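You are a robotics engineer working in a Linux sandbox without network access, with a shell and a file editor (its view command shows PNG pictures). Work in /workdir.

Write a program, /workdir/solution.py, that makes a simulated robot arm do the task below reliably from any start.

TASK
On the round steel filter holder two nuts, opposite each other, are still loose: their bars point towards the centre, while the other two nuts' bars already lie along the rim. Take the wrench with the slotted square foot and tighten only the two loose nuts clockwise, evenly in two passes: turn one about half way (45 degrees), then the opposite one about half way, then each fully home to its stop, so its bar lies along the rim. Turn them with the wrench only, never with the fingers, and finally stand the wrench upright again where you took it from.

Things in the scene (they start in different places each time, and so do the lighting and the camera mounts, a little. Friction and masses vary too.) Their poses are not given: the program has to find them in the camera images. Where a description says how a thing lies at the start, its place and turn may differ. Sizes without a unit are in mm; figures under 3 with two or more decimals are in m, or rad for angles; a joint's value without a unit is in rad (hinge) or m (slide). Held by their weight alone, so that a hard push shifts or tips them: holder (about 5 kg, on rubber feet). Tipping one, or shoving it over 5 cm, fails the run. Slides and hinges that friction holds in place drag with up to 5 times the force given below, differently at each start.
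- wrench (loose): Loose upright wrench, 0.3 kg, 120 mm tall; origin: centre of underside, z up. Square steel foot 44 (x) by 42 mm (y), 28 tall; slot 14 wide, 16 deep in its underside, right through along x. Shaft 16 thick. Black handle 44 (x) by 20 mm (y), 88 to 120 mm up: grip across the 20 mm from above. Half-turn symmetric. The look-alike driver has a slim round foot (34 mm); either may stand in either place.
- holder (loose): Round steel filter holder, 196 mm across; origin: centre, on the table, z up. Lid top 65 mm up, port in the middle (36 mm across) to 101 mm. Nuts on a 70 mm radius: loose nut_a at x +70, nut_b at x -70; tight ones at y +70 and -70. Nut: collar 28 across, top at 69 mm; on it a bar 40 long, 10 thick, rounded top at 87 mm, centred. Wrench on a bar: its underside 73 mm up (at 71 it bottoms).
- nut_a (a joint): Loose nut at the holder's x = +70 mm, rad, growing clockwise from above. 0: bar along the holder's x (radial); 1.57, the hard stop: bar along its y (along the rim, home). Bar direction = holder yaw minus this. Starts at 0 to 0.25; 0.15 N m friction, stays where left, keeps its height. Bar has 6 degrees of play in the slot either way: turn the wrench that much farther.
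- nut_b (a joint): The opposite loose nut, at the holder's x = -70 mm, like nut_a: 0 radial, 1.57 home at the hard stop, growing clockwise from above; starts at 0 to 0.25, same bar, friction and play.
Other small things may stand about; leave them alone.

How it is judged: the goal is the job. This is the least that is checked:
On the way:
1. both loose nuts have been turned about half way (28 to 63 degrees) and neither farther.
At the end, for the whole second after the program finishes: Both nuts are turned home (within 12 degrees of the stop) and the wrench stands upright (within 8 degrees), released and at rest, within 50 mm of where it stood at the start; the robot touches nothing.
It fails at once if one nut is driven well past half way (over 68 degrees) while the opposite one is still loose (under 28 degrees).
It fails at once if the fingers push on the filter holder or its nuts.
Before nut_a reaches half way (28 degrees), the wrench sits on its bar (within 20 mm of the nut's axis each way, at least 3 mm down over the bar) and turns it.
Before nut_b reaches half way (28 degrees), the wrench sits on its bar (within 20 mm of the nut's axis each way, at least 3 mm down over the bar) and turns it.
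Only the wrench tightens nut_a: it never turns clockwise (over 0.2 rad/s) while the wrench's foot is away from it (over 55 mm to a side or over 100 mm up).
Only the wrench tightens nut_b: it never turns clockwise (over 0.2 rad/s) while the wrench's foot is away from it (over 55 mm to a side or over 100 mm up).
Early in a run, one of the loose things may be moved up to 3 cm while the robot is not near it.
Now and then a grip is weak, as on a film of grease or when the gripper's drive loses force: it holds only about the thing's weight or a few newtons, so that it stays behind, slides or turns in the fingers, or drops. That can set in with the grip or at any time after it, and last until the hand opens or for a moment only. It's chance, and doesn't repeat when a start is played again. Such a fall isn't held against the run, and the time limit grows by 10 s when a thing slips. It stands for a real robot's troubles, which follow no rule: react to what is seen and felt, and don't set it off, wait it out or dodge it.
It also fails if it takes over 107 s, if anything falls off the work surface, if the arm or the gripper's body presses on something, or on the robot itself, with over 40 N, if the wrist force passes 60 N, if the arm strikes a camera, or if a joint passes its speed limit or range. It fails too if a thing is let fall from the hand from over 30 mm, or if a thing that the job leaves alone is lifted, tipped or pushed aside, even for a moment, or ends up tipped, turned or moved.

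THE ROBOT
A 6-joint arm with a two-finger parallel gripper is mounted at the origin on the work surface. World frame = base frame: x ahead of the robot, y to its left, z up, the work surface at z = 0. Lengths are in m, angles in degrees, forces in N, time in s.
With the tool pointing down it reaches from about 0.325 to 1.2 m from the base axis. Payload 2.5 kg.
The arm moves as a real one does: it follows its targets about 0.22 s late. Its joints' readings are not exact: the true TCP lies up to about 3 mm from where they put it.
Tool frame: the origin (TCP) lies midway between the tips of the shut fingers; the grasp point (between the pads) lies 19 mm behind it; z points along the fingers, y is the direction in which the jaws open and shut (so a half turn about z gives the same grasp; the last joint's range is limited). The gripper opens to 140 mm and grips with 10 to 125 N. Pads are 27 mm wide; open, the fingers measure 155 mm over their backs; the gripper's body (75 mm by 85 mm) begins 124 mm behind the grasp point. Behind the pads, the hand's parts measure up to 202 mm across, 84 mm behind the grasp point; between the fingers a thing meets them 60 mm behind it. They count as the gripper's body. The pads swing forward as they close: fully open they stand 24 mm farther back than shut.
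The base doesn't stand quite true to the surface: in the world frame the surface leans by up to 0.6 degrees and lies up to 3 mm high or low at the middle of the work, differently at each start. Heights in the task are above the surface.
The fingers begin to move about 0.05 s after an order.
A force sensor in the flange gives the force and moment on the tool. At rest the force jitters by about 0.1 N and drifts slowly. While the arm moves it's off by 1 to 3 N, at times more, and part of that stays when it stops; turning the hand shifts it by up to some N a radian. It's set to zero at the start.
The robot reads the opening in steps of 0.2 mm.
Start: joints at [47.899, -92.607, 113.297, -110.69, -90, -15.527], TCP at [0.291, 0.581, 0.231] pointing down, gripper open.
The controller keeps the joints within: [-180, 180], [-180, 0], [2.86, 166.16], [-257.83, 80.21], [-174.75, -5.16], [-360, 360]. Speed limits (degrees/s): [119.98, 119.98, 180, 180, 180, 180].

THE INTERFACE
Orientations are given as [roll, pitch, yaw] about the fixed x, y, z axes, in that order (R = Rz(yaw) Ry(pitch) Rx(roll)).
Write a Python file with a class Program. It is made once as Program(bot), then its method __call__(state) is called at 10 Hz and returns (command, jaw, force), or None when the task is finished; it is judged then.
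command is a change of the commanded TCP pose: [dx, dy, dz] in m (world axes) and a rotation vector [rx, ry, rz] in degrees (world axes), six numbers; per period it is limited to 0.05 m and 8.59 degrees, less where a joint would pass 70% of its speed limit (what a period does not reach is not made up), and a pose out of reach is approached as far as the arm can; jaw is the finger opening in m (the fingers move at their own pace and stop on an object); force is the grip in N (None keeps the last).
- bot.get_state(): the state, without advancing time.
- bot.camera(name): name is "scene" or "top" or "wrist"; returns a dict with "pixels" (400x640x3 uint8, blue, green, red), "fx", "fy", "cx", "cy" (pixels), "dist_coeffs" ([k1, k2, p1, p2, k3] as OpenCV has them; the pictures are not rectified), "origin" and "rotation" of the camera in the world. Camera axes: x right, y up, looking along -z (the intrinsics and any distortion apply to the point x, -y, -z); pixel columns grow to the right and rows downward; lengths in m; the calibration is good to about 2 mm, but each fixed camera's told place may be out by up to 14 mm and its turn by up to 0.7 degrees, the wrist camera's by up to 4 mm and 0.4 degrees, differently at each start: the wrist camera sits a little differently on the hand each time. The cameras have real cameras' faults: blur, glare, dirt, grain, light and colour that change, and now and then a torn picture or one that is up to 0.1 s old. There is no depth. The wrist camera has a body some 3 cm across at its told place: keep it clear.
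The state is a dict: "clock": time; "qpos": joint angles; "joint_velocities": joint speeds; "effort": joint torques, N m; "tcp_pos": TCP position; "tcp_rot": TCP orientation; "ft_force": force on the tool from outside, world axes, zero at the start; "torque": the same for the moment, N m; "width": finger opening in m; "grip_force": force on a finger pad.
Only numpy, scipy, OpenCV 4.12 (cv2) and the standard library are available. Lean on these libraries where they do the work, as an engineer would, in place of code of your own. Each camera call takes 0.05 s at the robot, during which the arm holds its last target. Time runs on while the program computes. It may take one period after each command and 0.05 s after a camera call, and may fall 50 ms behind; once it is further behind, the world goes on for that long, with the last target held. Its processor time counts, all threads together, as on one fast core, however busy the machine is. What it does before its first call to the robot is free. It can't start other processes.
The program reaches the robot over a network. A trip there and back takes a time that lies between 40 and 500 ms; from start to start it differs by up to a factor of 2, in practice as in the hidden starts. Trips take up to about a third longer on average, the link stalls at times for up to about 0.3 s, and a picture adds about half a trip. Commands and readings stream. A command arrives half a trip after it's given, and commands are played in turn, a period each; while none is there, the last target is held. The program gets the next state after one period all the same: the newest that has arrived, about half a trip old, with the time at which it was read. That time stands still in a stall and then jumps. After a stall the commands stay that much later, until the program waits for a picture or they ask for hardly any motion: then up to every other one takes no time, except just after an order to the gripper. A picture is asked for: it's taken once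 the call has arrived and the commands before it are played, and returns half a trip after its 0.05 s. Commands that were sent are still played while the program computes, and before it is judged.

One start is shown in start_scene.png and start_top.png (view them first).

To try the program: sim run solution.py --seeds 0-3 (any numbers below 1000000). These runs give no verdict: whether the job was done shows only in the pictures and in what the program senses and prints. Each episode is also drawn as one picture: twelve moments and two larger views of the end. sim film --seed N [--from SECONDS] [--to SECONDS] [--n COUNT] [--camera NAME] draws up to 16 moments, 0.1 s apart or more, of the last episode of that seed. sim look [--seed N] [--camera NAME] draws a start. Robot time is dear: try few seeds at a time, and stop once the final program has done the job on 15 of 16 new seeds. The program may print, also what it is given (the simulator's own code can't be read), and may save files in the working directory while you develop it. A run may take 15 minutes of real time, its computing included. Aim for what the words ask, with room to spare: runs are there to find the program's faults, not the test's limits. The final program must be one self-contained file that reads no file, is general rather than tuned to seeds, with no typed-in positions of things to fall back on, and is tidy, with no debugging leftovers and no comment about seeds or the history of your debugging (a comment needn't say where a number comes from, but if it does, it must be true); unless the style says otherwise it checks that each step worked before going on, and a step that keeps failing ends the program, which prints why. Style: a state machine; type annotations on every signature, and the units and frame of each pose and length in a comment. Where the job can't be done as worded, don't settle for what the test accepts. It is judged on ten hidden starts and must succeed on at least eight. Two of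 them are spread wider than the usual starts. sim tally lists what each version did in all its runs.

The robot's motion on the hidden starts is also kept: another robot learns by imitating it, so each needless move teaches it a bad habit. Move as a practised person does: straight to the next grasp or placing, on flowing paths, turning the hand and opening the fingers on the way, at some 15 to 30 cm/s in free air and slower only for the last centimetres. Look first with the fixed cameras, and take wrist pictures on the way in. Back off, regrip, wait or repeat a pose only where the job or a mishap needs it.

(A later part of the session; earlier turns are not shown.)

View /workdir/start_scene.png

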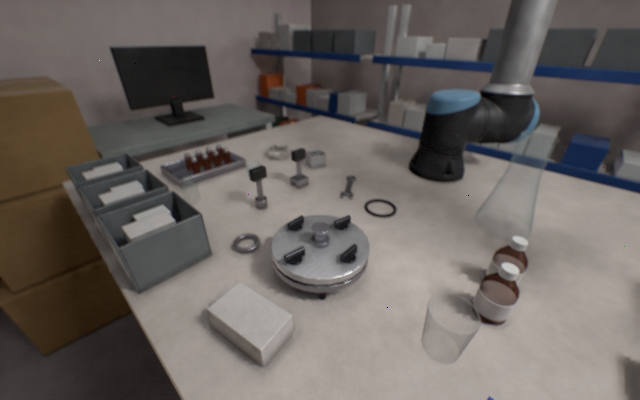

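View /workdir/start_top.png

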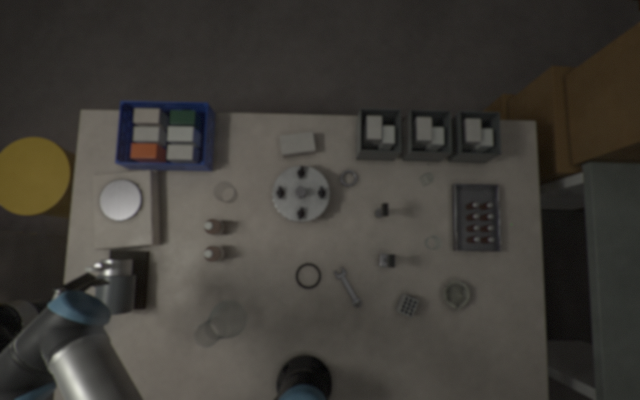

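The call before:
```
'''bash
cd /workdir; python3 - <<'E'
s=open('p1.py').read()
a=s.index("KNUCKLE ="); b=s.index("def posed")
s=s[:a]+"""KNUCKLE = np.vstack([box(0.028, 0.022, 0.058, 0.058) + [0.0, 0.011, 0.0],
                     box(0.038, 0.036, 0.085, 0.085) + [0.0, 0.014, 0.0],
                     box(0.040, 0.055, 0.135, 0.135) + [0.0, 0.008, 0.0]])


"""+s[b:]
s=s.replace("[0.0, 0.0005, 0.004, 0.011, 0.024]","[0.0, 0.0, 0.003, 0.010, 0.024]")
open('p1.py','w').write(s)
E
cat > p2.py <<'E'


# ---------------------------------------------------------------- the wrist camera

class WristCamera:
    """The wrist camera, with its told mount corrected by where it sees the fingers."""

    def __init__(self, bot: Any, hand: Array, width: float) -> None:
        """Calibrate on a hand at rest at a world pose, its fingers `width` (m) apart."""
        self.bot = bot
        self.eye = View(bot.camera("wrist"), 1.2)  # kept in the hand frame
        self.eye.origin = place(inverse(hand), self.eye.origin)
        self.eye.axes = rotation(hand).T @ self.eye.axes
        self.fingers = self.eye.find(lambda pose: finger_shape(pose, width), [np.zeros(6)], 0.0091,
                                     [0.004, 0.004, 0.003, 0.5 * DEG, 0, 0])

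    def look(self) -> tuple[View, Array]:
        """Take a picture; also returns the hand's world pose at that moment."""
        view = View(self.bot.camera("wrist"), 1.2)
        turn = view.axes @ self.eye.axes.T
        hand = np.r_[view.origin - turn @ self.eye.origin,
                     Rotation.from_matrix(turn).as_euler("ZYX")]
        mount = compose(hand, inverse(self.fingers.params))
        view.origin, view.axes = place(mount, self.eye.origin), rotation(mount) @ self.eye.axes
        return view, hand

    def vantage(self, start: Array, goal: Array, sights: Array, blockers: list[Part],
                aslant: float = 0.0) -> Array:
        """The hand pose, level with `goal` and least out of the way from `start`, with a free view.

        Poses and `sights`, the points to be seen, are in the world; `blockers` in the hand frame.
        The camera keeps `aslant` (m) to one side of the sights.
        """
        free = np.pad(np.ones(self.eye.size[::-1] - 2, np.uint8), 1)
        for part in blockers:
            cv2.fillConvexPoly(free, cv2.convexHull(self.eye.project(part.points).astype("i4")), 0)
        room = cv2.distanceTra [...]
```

```text
seed 0: ran (37.76 s, 0.65 s of it while the program computed)
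  peaks : {'wrist_N': 9.17, 'joint_speed': 0.33}
    Match(score=0.7664976119995117, params=array([ 0.5939, -0.2928, -0.0069,  0.1639,  0.    ,  0.    ]))
    Match(score=0.7705889344215393, params=array([ 0.5936, -0.2925, -0.0074,  0.1631,  0.    ,  0.    ]))
    Match(score=0.4393492639064789, params=array([ 0.0002,  0.0003, -0.0781, -0.0004, -0.0062,  0.0034])) Match(score=0.8024492263793945, params=array([ 0.6005, -0.0438,  0.0041,  2.4216,  0.    ,  0.    ,  0.196 ,  0.0116]))
    Match(score=0.44402623176574707, params=array([ 0.0004,  0.0003, -0.0777, -0.0013, -0.0065,  0.003 ])) Match(score=0.8063806891441345, params=array([ 0.6008, -0.0439,  0.0042,  2.4222,  0.    ,  0.    ,  0.1807,  0.0145]))
seed 0 drawn, picture: /workdir/pics/film_41_0.png
1 run
 6.03 grasp    cmd 592.2 -294.7 168.5 12.8 | 590.0 -297.8 180.0 18.0 | F 4.3 -4.5 -0.1 T -0.16 -0.14 -0.05 w 55.9 g 0 
 6.12 grasp    cmd 593.2 -293.1 153.6 10.3 | 590.1 -297.8 179.9 17.9 | F 4.2 -4.4 -0.4 T -0.16 -0.13 -0.05 w 55.9 g 0 
 6.22 grasp    cmd 593.6 -292.5 137.0 9.4 | 590.4 -297.5 179.1 17.3 | F 3.9 -5.9 0.3 T -0.19 -0.12 -0.06 w 55.9 g 0 
 6.32 grasp    cmd 593.6 -292.5 124.8 9.3 | 590.9 -296.8 176.5 16.0 | F 3.3 -5.1 1.2 T -0.16 -0.13 -0.05 w 55.9 g 0 
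 6.41 grasp    cmd 593.6 -292.5 113.8 9.3 | 591.8 -295.8 171.0 14.2 | F 4.1 -5.3 0.8 T -0.19 -0.15 -0.06 w 55.9 g 0 
 6.52 grasp    cmd 593.6 -292.5 102.8 9.3 | 592.8 -294.4 159.6 12.1 | F 3.3 -6.0 -0.3 T -0.18 -0.17 -0.06 w 55.9 g 0 
 6.62 grasp    cmd 593.6 -292.5 91.7 9.3 | 593.3 -293.4 145.4 10.6 | F 4.4 -5.2 0.2 T -0.17 -0.17 -0.06 w 55.9 g 0 
 6.71 grasp    cmd 593.6 -292.5 80.8 9.3 | 593.5 -293.0 135.1 10.0 | F 6.3 -5.4 0.7 T -0.17 -0.18 -0.07 w 55.9 g 0 
 6.82 grasp    cmd 593.6 -292.5 73.2 9.3 | 593.7 -292.8 122.5 9.6 | F 5.2 -5.8 -0.4 T -0.18 -0.16 -0.06 w 55.9 g 0 
 6.92 grasp    cmd 593.6 -292.5 70.6 9.3 | 593.8 -292.7 111.1 9.5 | F 3.9 -5.0 1.0 T -0.18 -0.17 -0.06 w 55.9 g 0 
 7.02 grasp    cmd 593.6 -292.5 70.6 9.3 | 593.8 -292.6 100.0 9.4 | F 4.9 -5.7 0.2 T -0.19 -0.18 -0.07 w 55.9 g 0 
 7.11 grasp    cmd 593.6 -292.5 70.6 9.3 | 593.7 -292.6 90.3 9.4 | F 4.8 -4.6 0.4 T -0.17 -0.16 -0.06 w 55.9 g 0 
 7.22 grasp    cmd 593.6 -292.5 70.6 9.3 | 593.6 -292.4 80.3 9.4 | F 5.4 -5.3 -0.6 T -0.19 -0.18 -0.06 w 55.9 g 0 
 7.33 grasp    cmd 593.6 -292.5 70.6 9.3 | 593.5 -292.4 75.1 9.3 | F 5.5 -5.7 -0.5 T -0.21 -0.17 -0.06 w 55.9 g 0 
 7.42 grasp    cmd 593.6 -292.5 70.6 9.3 | 593.5 -292.4 72.6 9.3 | F 4.8 -5.4 -0.4 T -0.19 -0.17 -0.06 w 55.9 g 0 
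 7.53 grasp    cmd 593.6 -292.5 70.6 9.3 | 593.6 -292.4 71.5 9.3 | F 5.7 -5.4 -0.2 T -0.19 -0.19 -0.07 w 33.7 g 0 
 7.62 carry    cmd 593.6 -292.5 73.5 9.3 | 593.9 -292.7 71.3 9.3 | F 5.4 -5.8 4.8 T -0.24 -0.18 -0.07 w 18.7 g 69 
 7.72 carry    cmd 593.6 -292.5 82.1 9.3 | 594.0 -292.8 71.3 9.3 | F 4.8 -4.7 7.9 T 0.17 0.24 -0.06 w 18.7 g 70 
 7.83 carry    cmd 593.6 -292.5 96.4 9.3 | 594.0 -292.8 71.3 9.3 | F 4.2 -4.4 8.8 T 0.32 0.39 -0.04 w 18.7 g 70 
 7.92 carry    cmd 593.6 -292.5 116.5 9.3 | 593.8 -292.6 71.4 9.3 | F 6.3 -5.0 -1.7 T -0.32 -0.33 -0.07 w 18.7 g 68 
 8.03 carry    cmd 593.6 -292.5 142.1 9.3 | 593.3 -292.2 73.4 9.3 | F 5.3 -5.2 -4.2 T -0.17 -0.17 -0.06 w 18.7 g 68 
 8.12 carry    cmd 593.6 -292.5 169.1 9.3 | 593.3 -292.1 79.6 9.3 | F 4.5 -5.0 -3.6 T -0.17 -0.16 -0.06 w 18.7 g 68 
 8.22 carry    cmd 593.3 -292.0 191.5 9.2 | 593.3 -292.2 89.6 9.3 | F 4.3 -4.6 -3.7 T -0.19 -0.15 -0.06 w 18.7 g 68 
 8.32 carry    cmd 590.6 -287.2 206.4 7.8 | 593.5 -292.4 105.6 9.3 | F 4.8 -6.0 -3.9 T -0.19 -0.15 -0.06 w 18.7 g 68 
 8.43 carry    cmd 584.8 -276.9 212.7 4.7 | 593.8 -292.6 128.4 9.3 | F 4.9 -6.0 -2.9 T -0.20 -0.17 -0.07 w 18.7 g 68 
 8.52 carry    cmd 576.3 -262.2 213.0 0.3 | 594.1 -292.8 150.0 9.3 | F 4.2 -4.7 -3.0 T -0.23 -0.15 -0.06 w 18.7 g 68 
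 8.62 carry    cmd 566.6 -245.1 213.0 -4.8 | 593.7 -292.1 172.5 9.0 | F 5.2 -7.8 -3.3 T -0.28 -0.19 -0.07 w 18.7 g 68 
 8.72 carry    cmd 556.8 -227.9 213.0 -10.0 | 591.7 -288.6 190.4 8.0 | F 6.0 -6.9 -0.7 T -0.34 -0.24 -0.06 w 18.7 g 68 
 8.82 carry    cmd 547.0 -210.7 213.0 -15.1 | 587.5 -281.2 202.2 5.8 | F 5.8 -5.8 -3.2 T -0.33 -0.23 -0.07 w 18.7 g 68 
 8.92 carry    cmd 537.1 -193.5 213.0 -20.3 | 580.8 -269.7 208.1 2.5 | F 5.7 -6.5 -1.3 T -0.31 -0.25 -0.07 w 18.7 g 68 
 9.01 carry    cmd 527.3 -176.2 213.0 -25.4 | 573.4 -256.6 210.8 -1.4 | F 6.9 -6.7 -1.5 T -0.28 -0.23 -0.07 w 18.7 g 68 
 9.12 carry    cmd 517.5 -159.0 213.0 -30.6 | 562.9 -238.0 212.3 -6.9 | F 8.0 -6.4 -1.7 T -0.23 -0.25 -0.08 w 18.7 g 68 
 9.22 carry    cmd 507.7 -141.8 213.0 -35.7 | 553.3 -221.3 212.8 -11.8 | F 7.4 -6.8 -4.0 T -0.22 -0.26 -0.09 w 18.7 g 68 
 9.32 carry    cmd 498.5 -125.7 213.0 -40.5 | 544.5 -205.7 213.0 -16.5 | F 9.1 -5.9 -3.3 T -0.18 -0.30 -0.09 w 18.7 g 68 
 9.42 carry    cmd 491.3 -113.1 213.0 -44.3 | 534.7 -188.5 213.1 -21.6 | F 10.0 -6.5 -1.9 T -0.22 -0.32 -0.11 w 18.7 g 68 
 9.45 carry    cmd 486.2 -104.2 213.0 -47.0 | 531.5 -182.8 213.2 -23.3 | F 10.3 -5.8 -1.7 T -0.21 -0.33 -0.11 w 18.7 g 68 
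 9.62 carry    cmd 483.6 -99.7 213.0 -48.3 | 514.4 -152.9 213.2 -32.2 | F 12.6 -4.1 -2.1 T -0.14 -0.29 -0.12 w 18.7 g 68 
 9.72 carry    cmd 482.0 -96.8 213.0 -49.2 | 506.5 -139.1 213.1 -36.3 | F 10.8 -6.0 -3.9 T -0.17 -0.34 -0.13 w 18.7 g 68 
 9.82 seat     cmd 485.2 -96.7 212.8 -49.0 | 498.4 -125.0 213.1 -40.6 | F 12.4 -4.3 -3.1 T -0.15 -0.33 -0.13 w 18.7 g 68 PICPIC
10.61 seat     cmd 493.0 -96.4 212.2 -48.7 | 481.9 -96.8 212.8 -49.1 | F 13.3 -4.4 -3.0 T -0.14 -0.44 -0.13 w 18.7 g 68 
10.70 seat     cmd 506.7 -95.9 211.2 -48.1 | 481.8 -96.7 212.8 -49.2 | F 13.4 -4.1 -2.8 T -0.16 -0.44 -0.14 w 18.7 g 68 
10.80 seat     cmd 525.8 -95.1 209.7 -47.3 | 482.4 -96.7 212.7 -49.1 | F 13.0 -5.1 -2.8 T -0.21 -0.40 -0.13 w 18.7 g 68 
10.91 seat     cmd 550.4 -94.1 207.9 -46.3 | 485.3 -96.6 212.5 -49.0 | F 13.4 -4.5 -3.1 T -0.26 -0.35 -0.13 w 18.7 g 68 
11.01 seat     cmd 576.9 -93.0 205.9 -45.2 | 491.7 -96.4 212.1 -48.8 | F 12.7 -5.4 -3.1 T -0.29 -0.33 -0.14 w 18.7 g 68 
11.10 seat     cmd 603.4 -92.0 203.9 -44.1 | 501.6 -96.1 211.5 -48.3 | F 13.5 -5.9 -3.5 T -0.24 -0.36 -0.13 w 18.7 g 68 
11.20 seat     cmd 626.6 -91.1 202.2 -43.1 | 516.5 -95.6 210.6 -47.7 | F 10.4 -5.5 -3.8 T -0.30 -0.30 -0.14 w 18.7 g 68 
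11.30 seat     cmd 643.6 -90.4 197.3 -42.4 | 536.2 -95.1 209.5 -46.9 | F 12.3 -6.5 -2.1 T -0.26 -0.33 -0.13 w 18.7 g 68 
11.41 seat     cmd 651.6 -90.1 186.0 -42.1 | 561.3 -94.3 207.9 -45.8 | F 14.2 -5.6 -4.8 T -0.20 -0.39 -0.13 w 18.7 g 68 
11.51 seat     cmd 653.0 -90.0 176.9 -42.1 | 585.8 -93.4 206.2 -44.8 | F 12.9 -4.5 -4.7 T -0.13 -0.44 -0.13 w 18.7 g 68 
11.60 seat     cmd 653.1 -90.0 172.8 -42.0 | 607.1 -92.6 204.0 -43.9 | F 12.3 -5.3 -2.3 T -0.10 -0.49 -0.12 w 18.7 g 68 
11.70 seat     cmd 653.1 -90.0 169.9 -42.0 | 626.4 -91.7 199.5 -43.2 | F 13.4 -5.1 -1.7 T -0.01 -0.56 -0.13 w 18.7 g 68 
11.79 seat     cmd 653.1 -90.0 167.0 -42.0 | 638.7 -91.0 192.7 -42.6 | F 13.1 -4.7 -2.6 T -0.01 -0.57 -0.13 w 18.7 g 68 
11.91 seat     cmd 653.1 -90.0 164.1 -42.0 | 647.1 -90.3 183.3 -42.3 | F 13.5 -3.9 -2.6 T -0.07 -0.50 -0.13 w 18.7 g 68 
12.00 seat     cmd 653.1 -90.0 161.2 -42.0 | 650.1 -90.1 177.6 -42.2 | F 13.1 -5.1 -3.8 T -0.13 -0.46 -0.13 w 18.7 g 68 
12.10 seat     cmd 653.1 -90.0 158.4 -42.0 | 651.6 -90.0 173.1 -42.1 | F 12.4 -4.9 -3.1 T -0.14 -0.43 -0.13 w 18.7 g 68 
12.20 seat     cmd 653.1 -90.0 156.2 -42.0 | 652.3 -89.9 169.5 -42.1 | F 12.5 -4.9 -2.4 T -0.16 -0.41 -0.13 w 18.7 g 68 
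12.30 seat     cmd 653.1 -90.0 156.2 -42.0 | 652.6 -89.9 166.3 -42.1 | F 11.5 -4.8 -3.1 T -0.16 -0.40 -0.12 w 18.7 g 68 
12.40 seat     cmd 653.1 -90.0 156.2 -42.0 | 652.8 -89.9 163.2 -42.1 | F 11.4 -5.3 -3.1 T -0.18 -0.40 -0.12 w 18.7 g 68 
12.50 seat     cmd 653.1 -90.0 156.2 -42.0 | 652.8 -89.9 160.4 -42.1 | F 12.4 -4.1 -2.7 T -0.15 -0.42 -0.13 w 18.7 g 68 
12.61 turn     cmd 653.1 -90.0 156.2 -42.9 | 652.8 -89.9 158.0 -42.0 | F 12.0 -4.4 -2.8 T -0.16 -0.41 -0.13 w 18.7 g 68 
12.71 turn     cmd 653.1 -90.0 156.2 -45.0 | 652.8 -89.9 156.9 -42.1 | F 12.4 -4.8 -2.7 T -0.16 -0.41 -0.13 w 18.7 g 68 
12.81 turn     cmd 653.1 -90.0 156.2 -48.6 | 652.8 -89.9 156.4 -42.0 | F 12.1 -3.9 -2.8 T -0.15 -0.41 -0.13 w 18.7 g 68 
12.91 turn     cmd 653.1 -89.9 156.2 -52.7 | 652.8 -89.9 156.1 -42.2 | F 12.5 -4.8 -2.8 T -0.16 -0.42 -0.13 w 18.7 g 68 
13.01 turn     cmd 653.1 -89.9 156.2 -56.8 | 652.9 -89.9 156.1 -42.9 | F 13.2 -4.8 -2.4 T -0.15 -0.43 -0.13 w 18.7 g 68 
13.10 turn     cmd 653.1 -89.9 156.2 -60.9 | 652.8 -89.8 156.0 -44.3 | F 12.3 -4.0 -3.1 T -0.15 -0.42 -0.13 w 18.7 g 68 
13.20 turn     cmd 653.1 -89.9 156.2 -65.1 | 652.8 -89.8 156.0 -46.9 | F 12.9 -5.2 -2.1 T -0.40 -0.47 -0.13 w 18.7 g 68 
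13.31 turn     cmd 653.2 -89.8 156.2 -69.2 | 652.8 -90.0 156.0 -50.6 | F 13.7 -6.7 -1.2 T -1.13 -0.56 0.03 w 18.7 g 69 
13.41 turn     cmd 653.2 -89.8 156.2 -73.3 | 652.9 -90.0 156.1 -54.4 | F 13.3 -5.6 -0.1 T -1.00 -0.46 0.08 w 18.7 g 69 
13.50 turn     cmd 653.2 -89.8 156.2 -77.4 | 652.9 -89.9 156.2 -58.0 | F 13.5 -5.1 0.0 T -0.81 -0.51 0.07 w 18.7 g 69 
13.60 turn     cmd 653.2 -89.7 156.2 -81.6 | 653.0 -89.9 156.2 -62.0 | F 14.7 -4.3 -0.3 T -0.65 -0.59 0.06 w 18.7 g 69 
13.69 turn     cmd 653.2 -89.7 156.2 -85.7 | 653.1 -89.9 156.2 -65.8 | F 14.7 -3.1 0.4 T -0.51 -0.62 0.07 w 18.7 g 69 
13.81 turn     cmd 653.2 -89.7 156.2 -89.3 | 653.1 -89.9 156.3 -70.6 | F 15.6 -3.6 1.0 T -0.32 -0.64 0.06 w 18.7 g 69 
13.91 turn     cmd 653.2 -89.7 156.2 -91.5 | 653.2 -89.8 156.3 -74.7 | F 16.2 -2.5 0.9 T -0.17 -0.66 0.06 w 18.7 g 69 
14.00 turn     cmd 653.3 -89.7 156.2 -92.2 | 653.3 -89.8 156.3 -78.5 | F 15.3 -0.7 1.5 T -0.02 -0.65 0.06 w 18.7 g 69 
14.10 turn     cmd 653.3 -89.7 156.2 -92.2 | 653.3 -89.7 156.4 -82.5 | F 15.8 -0.5 1.9 T 0.13 -0.66 0.06 w 18.7 g 69 
14.20 turn     cmd 653.3 -89.7 156.2 -92.2 | 653.4 -89.8 156.4 -86.2 | F 16.2 0.4 0.8 T 0.23 -0.65 0.05 w 18.7 g 69 
14.31 turn     cmd 653.3 -89.7 156.2 -92.2 | 653.4 -89.7 156.4 -89.1 | F 16.1 1.0 1.0 T 0.38 -0.65 0.04 w 18.7 g 69 
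14.40 turn     cmd 653.3 -89.7 156.2 -92.2 | 653.4 -89.7 156.4 -90.6 | F 17.4 2.1 0.6 T 0.46 -0.66 0.03 w 18.7 g 69 
14.50 turn     cmd 653.3 -89.7 156.2 -92.2 | 653.4 -89.7 156.4 -91.5 | F 16.4 1.9 0.9 T 0.50 -0.66 0.03 w 18.7 g 69 
14.61 turn     cmd 653.3 -89.7 156.2 -92.2 | 653.4 -89.7 156.4 -91.9 | F 17.0 1.9 0.6 T 0.52 -0.66 0.03 w 18.7 g 69 
14.71 free     cmd 653.2 -89.7 156.2 -91.5 | 653.5 -89.7 156.4 -92.1 | F 16.7 2.0 0.3 T 0.51 -0.64 0.02 w 18.7 g 69 
14.81 free     cmd 653.2 -89.7 156.2 -89.2 | 653.4 -89.7 156.4 -92.2 | F 16.6 2.2 0.4 T 0.53 -0.64 0.03 w 18.7 g 69 
14.90 free     cmd 653.2 -89.7 156.2 -87.0 | 653.4 -89.7 156.4 -92.2 | F 16.8 1.9 0.3 T 0.52 -0.64 0.02 w 18.7 g 69 
15.00 free     cmd 653.2 -89.7 156.2 -86.2 | 653.5 -89.7 156.5 -92.1 | F 16.8 1.7 0.1 T 0.50 -0.65 0.01 w 18.7 g 69 
15.11 seat     cmd 653.2 -89.7 159.2 -86.2 | 653.4 -89.7 156.4 -91.4 | F 16.5 1.4 0.5 T 0.45 -0.70 -0.08 w 18.7 g 69 
15.20 seat     cmd 653.2 -89.7 168.0 -86.2 | 653.3 -89.7 156.3 -90.1 | F 17.1 1.6 -1.4 T 0.51 -0.68 -0.12 w 18.7 g 68 
15.30 seat     cmd 652.8 -89.4 182.7 -86.1 | 653.2 -89.7 156.1 -88.5 | F 16.7 1.0 -2.8 T 0.28 -0.62 -0.14 w 18.7 g 68 
15.41 seat     cmd 648.6 -85.6 195.8 -84.7 | 653.0 -89.6 156.5 -87.3 | F 16.7 0.1 -3.0 T 0.02 -0.54 -0.15 w 18.7 g 68 
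15.50 seat     cmd 639.4 -77.6 200.2 -81.7 | 652.9 -89.5 158.7 -86.8 | F 16.6 0.0 -3.3 T -0.01 -0.55 -0.15 w 18.7 g 68 
15.60 seat     cmd 626.4 -66.3 200.2 -77.4 | 652.8 -89.4 164.7 -86.4 | F 16.8 0.7 -3.8 T -0.00 -0.54 -0.14 w 18.7 g 68 
15.70 seat     cmd 611.1 -52.9 200.2 -72.4 | 652.2 -88.9 174.7 -86.0 | F 16.2 0.5 -2.9 T 0.06 -0.59 -0.15 w 18.7 g 68 
15.80 seat     cmd 595.6 -39.4 200.2 -67.3 | 649.4 -86.4 185.5 -85.0 | F 16.2 0.8 -2.6 T 0.10 -0.65 -0.15 w 18.7 g 68 
15.89 seat     cmd 580.1 -25.9 200.2 -62.2 | 643.8 -81.3 192.7 -83.0 | F 16.8 1.1 -2.9 T 0.09 -0.66 -0.15 w 18.7 g 68 
16.00 seat     cmd 566.0 -13.6 200.2 -57.6 | 633.0 -71.9 197.0 -79.6 | F 16.6 -0.5 -1.4 T 0.05 -0.65 -0.15 w 18.7 g 68 
16.11 seat     cmd 555.2 -4.2 198.4 -54.0 | 619.2 -59.8 199.0 -75.0 | F 16.3 -1.0 -1.7 T -0.02 -0.58 -0.16 w 18.7 g 68 
16.21 seat     cmd 549.2 1.0 188.8 -52.1 | 604.9 -47.2 199.9 -70.4 | F 16.8 -2.0 -3.7 T -0.07 -0.53 -0.14 w 18.7 g 68 
16.31 seat     cmd 547.8 2.3 178.3 -51.6 | 590.2 -34.3 200.2 -65.5 | F 16.0 -3.3 -2.5 T -0.12 -0.47 -0.15 w 18.7 g 68 
16.40 seat     cmd 547.8 2.3 173.3 -51.6 | 577.4 -23.1 200.0 -61.3 | F 14.5 -5.3 -2.1 T -0.15 -0.41 -0.15 w 18.7 g 68 
16.49 seat     cmd 547.8 2.3 170.3 -51.6 | 566.5 -13.6 198.3 -57.7 | F 13.3 -3.5 -2.4 T -0.17 -0.34 -0.14 w 18.7 g 68 
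16.60 seat     cmd 547.8 2.3 167.4 -51.6 | 557.1 -5.5 192.4 -54.7 | F 12.9 -4.5 -2.2 T -0.15 -0.29 -0.13 w 18.7 g 68 
16.70 seat     cmd 547.8 2.3 164.4 -51.6 | 552.0 -1.3 184.9 -53.0 | F 11.9 -4.3 -3.1 T -0.16 -0.32 -0.13 w 18.7 g 68 
16.81 seat     cmd 547.8 2.3 161.4 -51.6 | 549.4 0.9 178.0 -52.2 | F 13.2 -3.7 -2.9 T -0.15 -0.40 -0.14 w 18.7 g 68 
16.90 seat     cmd 547.8 2.3 158.4 -51.6 | 548.4 1.7 173.7 -51.9 | F 14.3 -3.3 -2.8 T -0.15 -0.44 -0.14 w 18.7 g 68 
17.01 seat     cmd 547.8 2.3 156.2 -51.6 | 547.9 2.1 169.6 -51.7 | F 14.3 -4.5 -2.4 T -0.16 -0.46 -0.15 w 18.7 g 68 
17.11 seat     cmd 547.8 2.3 156.2 -51.6 | 547.7 2.3 166.4 -51.6 | F 13.2 -3.9 -1.6 T -0.14 -0.45 -0.14 w 18.7 g 68 
17.20 seat     cmd 547.8 2.3 156.2 -51.6 | 547.6 2.4 163.5 -51.6 | F 13.8 -4.2 -3.1 T -0.14 -0.44 -0.14 w 18.7 g 68 
17.31 seat     cmd 547.8 2.3 156.2 -51.6 | 547.6 2.4 160.4 -51.6 | F 13.1 -4.7 -3.0 T -0.15 -0.45 -0.13 w 18.7 g 68 
17.41 turn     cmd 547.8 2.3 156.2 -52.4 | 547.5 2.4 158.1 -51.6 | F 14.0 -4.3 -3.4 T -0.15 -0.47 -0.14 w 18.7 g 68 
17.50 turn     cmd 547.8 2.3 156.2 -54.8 | 547.5 2.4 157.0 -51.6 | F 13.9 -5.0 -3.2 T -0.17 -0.47 -0.16 w 18.7 g 68 
17.60 turn     cmd 547.8 2.4 156.2 -58.8 | 547.5 2.4 156.4 -51.6 | F 13.7 -4.9 -3.9 T -0.17 -0.45 -0.14 w 18.7 g 68 
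17.71 turn     cmd 547.8 2.4 156.2 -63.2 | 547.5 2.4 156.2 -51.7 | F 13.2 -5.0 -3.4 T -0.16 -0.45 -0.13 w 18.7 g 68 
17.81 turn     cmd 547.8 2.4 156.2 -67.5 | 547.5 2.4 156.0 -52.5 | F 13.2 -4.3 -2.9 T -0.15 -0.44 -0.13 w 18.7 g 68 
17.91 turn     cmd 547.8 2.4 156.2 -71.9 | 547.5 2.4 156.0 -54.3 | F 13.5 -3.4 -3.2 T -0.13 -0.47 -0.13 w 18.7 g 68 
18.01 turn     cmd 547.9 2.5 156.2 -76.3 | 547.6 2.5 156.0 -57.2 | F 13.4 -1.9 -2.8 T 0.56 -0.37 -0.11 w 18.7 g 68 
18.11 turn     cmd 547.9 2.5 156.2 -80.6 | 547.8 2.6 156.2 -60.9 | F 13.5 -0.8 -1.3 T 1.03 -0.21 0.13 w 18.7 g 69 
18.20 turn     cmd 547.9 2.5 156.2 -85.0 | 547.9 2.6 156.3 -64.5 | F 14.6 -1.3 -1.8 T 1.07 -0.14 0.14 w 18.7 g 69 
18.30 turn     cmd 547.9 2.5 156.2 -89.0 | 548.0 2.7 156.3 -68.7 | F 14.9 1.7 -0.5 T 1.27 -0.08 0.13 w 18.7 g 69 
18.41 turn     cmd 547.9 2.6 156.2 -91.4 | 548.1 2.7 156.3 -73.4 | F 14.2 1.3 -0.0 T 1.36 0.01 0.13 w 18.7 g 69 
18.50 turn     cmd 547.9 2.6 156.2 -92.2 | 548.2 2.7 156.4 -77.4 | F 14.4 1.6 -0.6 T 1.44 0.09 0.13 w 18.7 g 69 
18.60 turn     cmd 547.9 2.6 156.2 -92.2 | 548.2 2.7 156.4 -81.6 | F 13.7 2.0 -0.5 T 1.48 0.13 0.13 w 18.7 g 69 
< truncated lines 129-177 >
....06 w 18.7 g 69 
23.60 turn     cmd 653.6 -89.6 156.2 -136.2 | 654.2 -89.9 156.9 -132.2 | F 14.0 9.7 3.7 T 1.36 -0.07 0.06 w 18.7 g 69 
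23.71 turn     cmd 653.6 -89.6 156.2 -137.0 | 654.2 -89.9 156.9 -133.2 | F 14.9 9.0 4.1 T 1.38 -0.05 0.06 w 18.7 g 69 
23.81 turn     cmd 653.6 -89.6 156.2 -137.8 | 654.3 -89.9 156.9 -134.1 | F 13.7 9.5 3.6 T 1.42 -0.02 0.06 w 18.7 g 69 
23.91 turn     cmd 653.6 -89.6 156.2 -138.6 | 654.3 -89.9 157.0 -134.9 | F 13.8 9.8 3.5 T 1.43 0.00 0.06 w 18.7 g 69 
24.01 turn     cmd 653.6 -89.6 156.2 -139.2 | 654.3 -89.9 156.9 -135.7 | F 14.0 9.4 3.4 T 1.46 0.01 0.07 w 18.7 g 69 
24.06 turn     cmd 653.6 -89.6 156.2 -139.2 | 654.3 -89.9 156.9 -136.1 | F 13.7 9.8 2.8 T 1.48 0.01 0.06 w 18.7 g 69 
24.06 turn     cmd 653.6 -89.6 156.2 -139.2 | 654.3 -89.9 156.9 -136.1 | F 13.7 9.8 2.8 T 1.48 0.01 0.06 w 18.7 g 69 
24.30 turn     cmd 653.6 -89.6 156.2 -139.2 | 654.3 -89.9 157.0 -137.9 | F 13.4 10.6 3.6 T 1.55 0.06 0.06 w 18.7 g 69 
24.40 turn     cmd 653.6 -89.6 156.2 -139.2 | 654.3 -89.9 157.0 -138.3 | F 13.6 10.6 3.9 T 1.57 0.06 0.06 w 18.7 g 69 
24.51 turn     cmd 653.6 -89.6 156.2 -139.2 | 654.3 -89.9 156.9 -138.6 | F 13.9 10.4 4.1 T 1.56 0.07 0.07 w 18.7 g 69 
24.61 turn     cmd 653.6 -89.6 156.2 -139.2 | 654.3 -89.9 157.0 -138.9 | F 12.9 10.2 4.2 T 1.56 0.08 0.06 w 18.7 g 69 
24.70 turn     cmd 653.6 -89.6 156.2 -139.2 | 654.3 -89.9 157.0 -139.0 | F 13.5 9.7 3.8 T 1.55 0.08 0.05 w 18.7 g 69 
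24.80 turn     cmd 653.6 -89.6 156.2 -139.2 | 654.3 -89.9 157.0 -139.1 | F 13.2 9.5 4.0 T 1.55 0.08 0.06 w 18.7 g 69 
24.90 turn     cmd 653.6 -89.6 156.2 -139.2 | 654.3 -89.9 156.9 -139.2 | F 13.5 9.8 3.9 T 1.56 0.08 0.06 w 18.7 g 69 
25.00 turn     cmd 653.6 -89.6 156.2 -139.2 | 654.3 -89.9 156.9 -139.2 | F 13.6 9.7 3.9 T 1.56 0.07 0.06 w 18.7 g 69 
25.09 free     cmd 653.6 -89.6 156.2 -138.6 | 654.3 -89.9 157.0 -139.2 | F 13.4 9.7 3.7 T 1.56 0.07 0.06 w 18.7 g 69 
25.21 free     cmd 653.6 -89.6 156.2 -136.7 | 654.3 -89.9 156.9 -139.2 | F 13.4 9.7 4.1 T 1.56 0.07 0.06 w 18.7 g 69 
25.30 free     cmd 653.6 -89.6 156.2 -133.8 | 654.3 -89.9 157.0 -139.2 | F 13.4 9.9 3.8 T 1.56 0.07 0.07 w 18.7 g 69 
25.40 free     cmd 653.5 -89.6 156.2 -131.9 | 654.3 -89.9 157.0 -139.1 | F 13.5 10.1 3.9 T 1.56 0.08 0.05 w 18.7 g 69 
25.51 free     cmd 653.5 -89.6 156.2 -131.2 | 654.3 -89.9 156.9 -138.7 | F 13.8 10.2 4.0 T 1.47 -0.02 0.00 w 18.7 g 69 
25.61 seat     cmd 653.5 -89.6 159.2 -131.2 | 654.2 -89.9 156.9 -137.4 | F 14.2 10.5 1.6 T 1.51 -0.30 -0.03 w 18.7 g 69 
25.70 seat     cmd 653.5 -89.6 168.0 -131.2 | 654.0 -89.9 156.7 -135.7 | F 16.0 9.7 0.6 T 1.53 -0.61 -0.07 w 18.7 g 69 
25.81 seat     cmd 653.2 -89.3 182.7 -131.1 | 653.8 -89.8 156.4 -133.7 | F 15.9 8.9 -1.0 T 1.24 -0.70 -0.08 w 18.7 g 69 
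25.90 seat     cmd 649.5 -86.1 195.8 -129.5 | 653.6 -89.7 156.5 -132.5 | F 15.5 8.3 -2.7 T 1.03 -0.63 -0.08 w 18.7 g 69 
26.00 seat     cmd 641.5 -79.1 200.2 -126.1 | 653.3 -89.5 158.2 -131.8 | F 15.5 6.1 -3.0 T 0.20 -0.51 -0.12 w 18.7 g 68 
26.11 seat     cmd 630.1 -69.2 200.2 -121.2 | 653.1 -89.4 164.0 -131.5 | F 15.5 7.4 -3.4 T 0.22 -0.52 -0.13 w 18.7 g 68 
26.19 seat     cmd 616.7 -57.5 200.2 -115.5 | 652.9 -89.1 172.0 -131.2 | F 16.5 6.1 -4.5 T 0.29 -0.52 -0.12 w 18.7 g 68 
26.30 seat     cmd 603.2 -45.7 200.2 -109.8 | 650.8 -87.2 183.8 -130.1 | F 15.1 7.2 -3.4 T 0.35 -0.53 -0.13 w 18.7 g 68 
26.40 seat     cmd 589.7 -33.9 200.2 -104.0 | 645.9 -82.8 192.1 -127.9 | F 16.4 8.3 -2.1 T 0.34 -0.55 -0.13 w 18.7 g 68 
26.51 seat     cmd 576.1 -22.1 200.2 -98.2 | 636.8 -74.9 196.8 -124.0 | F 15.0 6.3 -2.3 T 0.30 -0.55 -0.13 w 18.7 g 68 
26.60 seat     cmd 563.8 -11.3 200.2 -93.0 | 626.8 -66.1 198.6 -119.8 | F 16.2 4.4 -1.6 T 0.23 -0.56 -0.14 w 18.7 g 68 
26.70 seat     cmd 554.4 -3.1 198.4 -89.0 | 614.5 -55.3 199.6 -114.6 | F 15.7 3.5 -3.2 T 0.17 -0.56 -0.14 w 18.7 g 68 
26.80 seat     cmd 549.2 1.4 188.7 -86.8 | 601.6 -44.0 200.0 -109.1 | F 17.1 2.4 -2.3 T 0.14 -0.56 -0.14 w 18.7 g 68 
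26.91 seat     cmd 548.0 2.5 178.3 -86.2 | 587.3 -31.5 200.2 -103.0 | F 14.9 1.9 -3.7 T 0.08 -0.52 -0.14 w 18.7 g 68 
26.92 seat     cmd 547.9 2.5 173.3 -86.2 | 586.2 -30.5 200.2 -102.6 | F 15.7 2.1 -3.7 T 0.06 -0.55 -0.15 w 18.7 g 68 
26.92 seat     cmd 547.9 2.5 170.3 -86.2 | 586.2 -30.5 200.2 -102.6 | F 15.7 2.1 -3.7 T 0.06 -0.55 -0.15 w 18.7 g 68 
27.20 seat     cmd 547.9 2.5 167.3 -86.2 | 557.0 -5.2 194.4 -90.2 | F 16.1 -1.2 -2.8 T -0.13 -0.42 -0.15 w 18.7 g 68 
27.30 seat     cmd 547.9 2.5 164.4 -86.2 | 552.6 -1.5 191.0 -88.3 | F 16.4 0.7 -3.8 T -0.07 -0.50 -0.15 w 18.7 g 68 
27.40 seat     cmd 547.9 2.5 161.4 -86.2 | 550.3 0.5 186.3 -87.3 | F 15.8 0.4 -2.1 T -0.01 -0.50 -0.14 w 18.7 g 68 
27.51 seat     cmd 547.9 2.5 158.4 -86.2 | 548.8 1.7 179.9 -86.7 | F 15.3 0.8 -2.1 T -0.03 -0.52 -0.15 w 18.7 g 68 
27.60 seat     cmd 547.9 2.5 156.2 -86.2 | 548.2 2.2 175.5 -86.4 | F 15.5 -0.2 -2.7 T -0.02 -0.51 -0.14 w 18.7 g 68 
27.71 seat     cmd 547.9 2.5 156.2 -86.2 | 547.9 2.5 171.3 -86.3 | F 16.0 -0.3 -2.4 T 0.00 -0.54 -0.15 w 18.7 g 68 
27.80 seat     cmd 547.9 2.5 156.2 -86.2 | 547.8 2.6 168.2 -86.3 | F 15.9 -0.1 -2.5 T -0.02 -0.55 -0.15 w 18.7 g 68 
27.91 seat     cmd 547.9 2.5 156.2 -86.2 | 547.7 2.6 164.7 -86.2 | F 16.6 0.5 -2.7 T -0.00 -0.54 -0.15 w 18.7 g 68 
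27.99 seat     cmd 547.9 2.5 156.2 -86.2 | 547.7 2.6 162.2 -86.2 | F 16.1 -0.2 -2.7 T -0.01 -0.54 -0.15 w 18.7 g 68 
28.10 seat     cmd 547.9 2.5 156.2 -86.2 | 547.7 2.6 159.3 -86.2 | F 16.2 0.6 -2.5 T 0.01 -0.55 -0.15 w 18.7 g 68 
28.19 turn     cmd 547.9 2.5 156.2 -87.1 | 547.6 2.7 157.6 -86.2 | F 16.2 0.1 -2.8 T 0.13 -0.54 -0.14 w 18.7 g 68 
28.31 turn     cmd 547.9 2.5 156.2 -89.3 | 547.8 2.6 156.7 -86.2 | F 16.1 0.7 -2.4 T 0.37 -0.55 -0.13 w 18.7 g 68 
28.41 turn     cmd 548.0 2.6 156.2 -93.1 | 547.8 2.6 156.4 -86.2 | F 16.2 1.2 -2.1 T 0.44 -0.55 -0.12 w 18.7 g 68 
28.42 turn     cmd 548.0 2.6 156.2 -97.4 | 547.8 2.6 156.4 -86.2 | F 15.9 0.9 -2.0 T 0.44 -0.56 -0.13 w 18.7 g 68 
28.42 turn     cmd 548.0 2.6 156.2 -101.6 | 547.8 2.6 156.4 -86.2 | F 15.9 0.9 -2.0 T 0.44 -0.56 -0.13 w 18.7 g 68 
28.71 turn     cmd 548.0 2.6 156.2 -105.8 | 548.0 2.6 156.2 -87.7 | F 15.1 2.9 -2.4 T 0.98 -0.35 -0.10 w 18.7 g 68 
28.81 turn     cmd 548.1 2.6 156.2 -110.1 | 548.1 2.6 156.3 -88.5 | F 15.3 3.1 -2.1 T 1.22 -0.35 -0.09 w 18.7 g 68 
28.91 turn     cmd 548.1 2.6 156.2 -114.3 | 548.2 2.6 156.3 -89.8 | F 15.7 4.1 -1.8 T 1.66 -0.32 -0.07 w 18.7 g 68 
29.00 turn     cmd 548.1 2.6 156.2 -118.6 | 548.3 2.6 156.5 -92.0 | F 15.7 5.4 0.8 T 1.61 -0.26 0.11 w 18.7 g 69 
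29.11 turn     cmd 548.2 2.6 156.2 -122.8 | 548.4 2.6 156.6 -95.6 | F 15.5 4.8 0.9 T 1.52 -0.19 0.13 w 18.7 g 69 
29.20 turn     cmd 548.2 2.6 156.2 -127.0 | 548.5 2.5 156.6 -99.1 | F 16.2 5.3 0.6 T 1.55 -0.08 0.14 w 18.7 g 69 
29.30 turn     cmd 548.2 2.6 156.2 -130.0 | 548.6 2.6 156.7 -103.2 | F 15.7 5.3 1.3 T 1.57 -0.02 0.14 w 18.7 g 69 
29.41 turn     cmd 548.2 2.6 156.2 -131.5 | 548.6 2.5 156.7 -107.7 | F 15.7 6.5 1.6 T 1.59 0.08 0.14 w 18.7 g 69 
29.50 turn     cmd 548.2 2.6 156.2 -132.3 | 548.7 2.6 156.7 -111.5 | F 14.0 5.9 1.5 T 1.59 0.13 0.14 w 18.7 g 69 
29.60 turn     cmd 548.2 2.6 156.2 -133.1 | 548.7 2.5 156.7 -115.8 | F 14.4 6.8 0.0 T 1.59 0.19 0.14 w 18.7 g 69 
29.71 turn     cmd 548.2 2.6 156.2 -133.9 | 548.8 2.5 156.7 -120.3 | F 13.8 8.4 0.5 T 1.61 0.28 0.14 w 18.7 g 69 
29.81 turn     cmd 548.3 2.6 156.2 -134.7 | 548.8 2.5 156.7 -124.3 | F 12.8 7.8 1.7 T 1.57 0.33 0.14 w 18.7 g 69 
29.91 turn     cmd 548.3 2.6 156.2 -135.4 | 548.9 2.5 156.8 -127.5 | F 13.0 9.0 0.7 T 1.61 0.39 0.13 w 18.7 g 69 
30.00 turn     cmd 548.3 2.6 156.2 -136.2 | 548.8 2.5 156.8 -129.5 | F 13.2 9.2 1.2 T 1.59 0.39 0.13 w 18.7 g 69 
30.10 turn     cmd 548.3 2.6 156.2 -137.0 | 548.9 2.5 156.8 -131.1 | F 13.7 9.6 2.4 T 1.61 0.40 0.13 w 18.7 g 69 
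30.15 turn     cmd 548.3 2.6 156.2 -137.8 | 548.9 2.5 156.8 -131.7 | F 13.3 9.4 2.2 T 1.60 0.44 0.12 w 18.7 g 69 
30.15 turn     cmd 548.3 2.6 156.2 -138.6 | 548.9 2.5 156.8 -131.7 | F 13.3 9.4 2.2 T 1.60 0.44 0.12 w 18.7 g 69 
30.40 turn     cmd 548.3 2.6 156.2 -139.2 | 548.9 2.5 156.8 -134.1 | F 12.4 10.2 1.6 T 1.61 0.47 0.13 w 18.7 g 69 
30.50 turn     cmd 548.3 2.6 156.2 -139.2 | 548.9 2.5 156.8 -134.9 | F 12.3 10.2 1.6 T 1.62 0.49 0.13 w 18.7 g 69 
30.60 turn     cmd 548.3 2.6 156.2 -139.2 | 548.9 2.5 156.8 -135.7 | F 12.5 10.5 2.0 T 1.62 0.52 0.13 w 18.7 g 69 
30.71 turn     cmd 548.3 2.6 156.2 -139.2 | 548.9 2.5 156.8 -136.6 | F 12.6 9.8 2.1 T 1.63 0.53 0.14 w 18.7 g 69 
30.81 turn     cmd 548.3 2.6 156.2 -139.2 | 548.9 2.5 156.8 -137.4 | F 12.4 10.0 2.3 T 1.62 0.55 0.13 w 18.7 g 69 
30.89 turn     cmd 548.3 2.6 156.2 -139.2 | 549.0 2.5 156.8 -138.0 | F 13.0 10.1 2.8 T 1.57 0.46 0.13 w 18.7 g 69 
31.00 turn     cmd 548.3 2.6 156.2 -139.2 | 549.0 2.4 156.8 -138.6 | F 12.8 10.3 2.5 T 1.57 0.47 0.13 w 18.7 g 69 
31.10 turn     cmd 548.3 2.6 156.2 -139.2 | 548.9 2.4 156.8 -138.9 | F 12.7 10.3 2.6 T 1.57 0.48 0.12 w 18.7 g 69 
31.21 turn     cmd 548.3 2.6 156.2 -139.2 | 549.0 2.5 156.8 -139.1 | F 12.5 10.4 2.2 T 1.57 0.49 0.13 w 18.7 g 69 
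31.31 free     cmd 548.3 2.6 156.2 -138.6 | 549.0 2.5 156.8 -139.2 | F 12.0 10.7 2.1 T 1.57 0.49 0.13 w 18.7 g 69 
31.40 free     cmd 548.3 2.6 156.2 -136.7 | 549.0 2.4 156.8 -139.2 | F 12.3 10.6 2.1 T 1.58 0.49 0.13 w 18.7 g 69 
31.50 free     cmd 548.2 2.6 156.2 -133.8 | 549.0 2.5 156.8 -139.2 | F 12.2 10.6 2.1 T 1.57 0.50 0.13 w 18.7 g 69 
31.60 free     cmd 548.2 2.6 156.2 -131.9 | 549.0 2.5 156.8 -139.1 | F 12.6 10.7 2.1 T 1.57 0.46 0.11 w 18.7 g 69 
31.70 free     cmd 548.2 2.6 156.2 -131.2 | 548.9 2.5 156.8 -138.6 | F 12.6 10.4 1.6 T 1.58 0.27 0.05 w 18.7 g 69 
31.81 back     cmd 548.2 2.6 159.1 -131.2 | 548.8 2.4 156.6 -137.1 | F 14.5 10.5 0.1 T 1.72 -0.36 -0.04 w 18.7 g 69 
31.91 back     cmd 548.2 2.6 167.6 -131.2 | 548.5 2.4 156.4 -135.2 | F 15.2 10.0 -1.9 T 1.40 -0.61 -0.07 w 18.7 g 69 
32.00 back     cmd 548.2 2.6 181.8 -131.2 | 548.4 2.5 156.3 -133.6 | F 15.3 8.3 -2.3 T 1.03 -0.63 -0.09 w 18.7 g 69 
32.11 back     cmd 548.7 -0.3 199.6 -131.6 | 548.1 2.6 156.6 -132.3 | F 15.2 7.5 -3.0 T 0.70 -0.53 -0.11 w 18.7 g 69 
32.20 back     cmd 550.3 -10.5 210.3 -133.0 | 547.9 2.7 158.7 -131.8 | F 15.4 6.2 -3.9 T 0.21 -0.52 -0.13 w 18.7 g 69 
32.31 back     cmd 553.0 -28.2 213.0 -135.3 | 547.9 2.8 165.1 -131.4 | F 14.9 7.4 -5.2 T 0.19 -0.49 -0.12 w 18.7 g 69 
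32.40 back     cmd 556.5 -51.0 213.0 -138.4 | 548.0 2.3 174.8 -131.4 | F 14.6 5.8 -3.9 T 0.16 -0.47 -0.12 w 18.7 g 69 
32.50 back     cmd 560.3 -75.2 213.0 -141.6 | 548.7 -0.4 188.0 -131.7 | F 13.4 5.1 -2.2 T 0.10 -0.42 -0.13 w 18.7 g 69 
32.60 back     cmd 564.0 -99.4 213.0 -144.9 | 550.1 -7.5 199.4 -132.6 | F 15.7 6.2 -1.5 T 0.07 -0.40 -0.12 w 18.7 g 69 
32.70 back     cmd 567.8 -123.7 213.0 -148.1 | 552.2 -20.3 206.5 -134.3 | F 13.3 6.0 -1.8 T 0.07 -0.38 -0.11 w 18.7 g 69 
32.80 back     cmd 571.6 -147.9 213.0 -151.4 | 555.1 -38.1 210.1 -136.7 | F 14.6 6.4 -2.4 T 0.12 -0.43 -0.12 w 18.7 g 69 
32.90 back     cmd 575.3 -172.1 213.0 -154.6 | 558.5 -59.2 211.6 -139.5 | F 14.1 8.2 -2.9 T 0.19 -0.47 -0.12 w 18.7 g 69 
33.01 back     cmd 579.1 -196.3 213.0 -157.8 | 562.4 -83.9 212.4 -142.9 | F 15.1 7.5 -3.2 T 0.23 -0.46 -0.11 w 18.7 g 69 
33.10 back     cmd 582.8 -220.5 213.0 -161.1 | 565.8 -105.5 212.7 -145.8 | F 13.3 6.4 -2.0 T 0.24 -0.47 -0.11 w 18.7 g 69 
33.20 back     cmd 586.6 -244.7 213.0 -164.3 | 569.5 -129.4 212.8 -149.0 | F 12.3 8.0 -3.0 T 0.27 -0.47 -0.10 w 18.7 g 69 
33.31 back     cmd 589.9 -266.4 213.0 -167.2 | 573.6 -155.5 212.9 -152.5 | F 12.4 7.5 -3.3 T 0.28 -0.45 -0.11 w 18.7 g 69 
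33.40 back     cmd 592.4 -282.3 208.3 -169.3 | 577.0 -177.7 212.9 -155.4 | F 13.1 8.3 -2.7 T 0.30 -0.42 -0.09 w 18.7 g 69 
33.50 back     cmd 593.7 -290.7 195.4 -170.5 | 580.8 -201.9 213.0 -158.7 | F 12.0 7.1 -2.5 T 0.28 -0.42 -0.09 w 18.7 g 69 
33.61 back     cmd 593.9 -292.1 174.5 -170.7 | 584.7 -227.7 212.9 -162.1 | F 10.6 9.2 -2.3 T 0.36 -0.41 -0.08 w 18.7 g 69 
33.71 back     cmd 593.9 -292.1 148.2 -170.7 | 588.1 -249.6 212.3 -165.0 | F 11.6 9.8 -2.0 T 0.45 -0.41 -0.08 w 18.7 g 69 
33.80 back     cmd 593.9 -292.1 123.2 -170.7 | 590.6 -266.3 208.8 -167.2 | F 10.1 12.0 -0.8 T 0.51 -0.40 -0.08 w 18.7 g 69 
33.91 back     cmd 593.9 -292.1 103.7 -170.7 | 592.6 -279.9 198.8 -169.0 | F 10.9 11.8 -0.3 T 0.53 -0.41 -0.08 w 18.7 g 69 
34.00 back     cmd 593.9 -292.1 90.1 -170.7 | 593.5 -286.4 184.2 -169.8 | F 10.8 11.5 0.1 T 0.45 -0.38 -0.07 w 18.7 g 69 
34.11 back     cmd 593.9 -292.1 82.2 -170.7 | 594.2 -290.1 161.5 -170.3 | F 10.9 10.4 -1.4 T 0.42 -0.38 -0.08 w 18.7 g 69 
34.21 back     cmd 593.9 -292.1 78.6 -170.7 | 594.2 -291.4 139.0 -170.5 | F 11.9 10.2 -3.6 T 0.38 -0.39 -0.08 w 18.7 g 69 
34.30 back     cmd 593.9 -292.1 75.7 -170.7 | 594.1 -291.9 120.2 -170.6 | F 11.7 9.9 -4.1 T 0.34 -0.37 -0.07 w 18.7 g 69 
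34.41 back     cmd 593.9 -292.1 72.8 -170.7 | 593.9 -292.0 102.5 -170.6 | F 11.5 10.5 -3.3 T 0.37 -0.37 -0.07 w 18.7 g 69 
34.50 back     cmd 593.9 -292.1 70.6 -170.7 | 593.8 -291.9 92.0 -170.6 | F 10.7 9.9 -2.9 T 0.35 -0.38 -0.08 w 18.7 g 69 
34.61 back     cmd 593.9 -292.1 70.6 -170.7 | 593.7 -291.9 83.8 -170.7 | F 11.7 10.3 -3.1 T 0.33 -0.37 -0.07 w 18.7 g 69 
34.70 back     cmd 593.9 -292.1 70.6 -170.7 | 593.7 -291.9 79.3 -170.7 | F 11.5 10.1 -2.5 T 0.34 -0.39 -0.07 w 18.7 g 69 
34.80 back     cmd 593.9 -292.1 70.6 -170.7 | 593.7 -291.9 75.5 -170.7 | F 11.1 9.9 -3.0 T 0.35 -0.38 -0.07 w 18.7 g 69 
34.90 back     cmd 593.9 -292.1 70.6 -170.7 | 593.7 -291.9 72.9 -170.7 | F 11.6 9.7 -3.0 T 0.34 -0.38 -0.07 w 18.7 g 69 
35.00 back     cmd 593.9 -292.1 70.6 -170.7 | 593.7 -291.9 71.5 -170.7 | F 11.4 9.7 1.0 T 0.38 -0.38 -0.07 w 18.7 g 69 
35.11 back     cmd 593.9 -292.1 70.6 -170.7 | 594.1 -292.2 71.4 -170.7 | F 11.9 8.7 7.2 T -0.38 -0.90 -0.05 w 18.7 g 70 
35.21 back     cmd 593.9 -292.1 70.6 -170.7 | 594.2 -292.4 71.3 -170.7 | F 12.7 8.2 9.2 T -0.54 -0.99 -0.05 w 18.7 g 70 
35.31 back     cmd 593.9 -292.1 73.5 -170.7 | 593.9 -292.1 70.8 -170.7 | F 11.8 9.8 0.3 T 0.34 -0.40 -0.07 w 41.1 g 0 
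35.41 back     cmd 593.9 -292.1 81.8 -170.7 | 593.9 -292.1 70.7 -170.7 | F 11.3 10.1 0.1 T 0.35 -0.39 -0.08 w 55.9 g 0 
35.51 back     cmd 593.9 -292.1 95.8 -170.7 | 593.9 -292.1 70.6 -170.7 | F 11.2 10.2 -0.2 T 0.35 -0.38 -0.07 w 55.9 g 0 
35.60 back     cmd 593.9 -292.1 115.3 -170.7 | 593.9 -292.1 71.0 -170.7 | F 11.5 10.2 -0.3 T 0.35 -0.39 -0.08 w 55.9 g 0 
35.70 back     cmd 593.9 -292.1 134.8 -170.7 | 593.8 -292.0 73.2 -170.7 | F 11.7 10.0 -0.7 T 0.34 -0.40 -0.08 w 55.9 g 0 
35.80 back     cmd 593.9 -292.1 148.8 -170.7 | 593.8 -292.0 79.0 -170.7 | F 11.2 9.9 -1.3 T 0.34 -0.42 -0.07 w 55.9 g 0 
35.90 back     cmd 593.9 -292.1 157.1 -170.7 | 593.9 -292.1 89.4 -170.7 | F 11.0 10.4 -0.2 T 0.34 -0.38 -0.07 w 55.9 g 0 
36.00 back     cmd 593.9 -292.1 160.0 -170.7 | 594.0 -292.2 104.3 -170.7 | F 11.0 10.2 0.1 T 0.35 -0.40 -0.07 w 55.9 g 0 
36.10 back     cmd 593.9 -292.1 160.0 -170.7 | 594.3 -292.4 121.0 -170.7 | F 11.0 10.4 0.2 T 0.35 -0.38 -0.08 w 55.9 g 0 PIC
```

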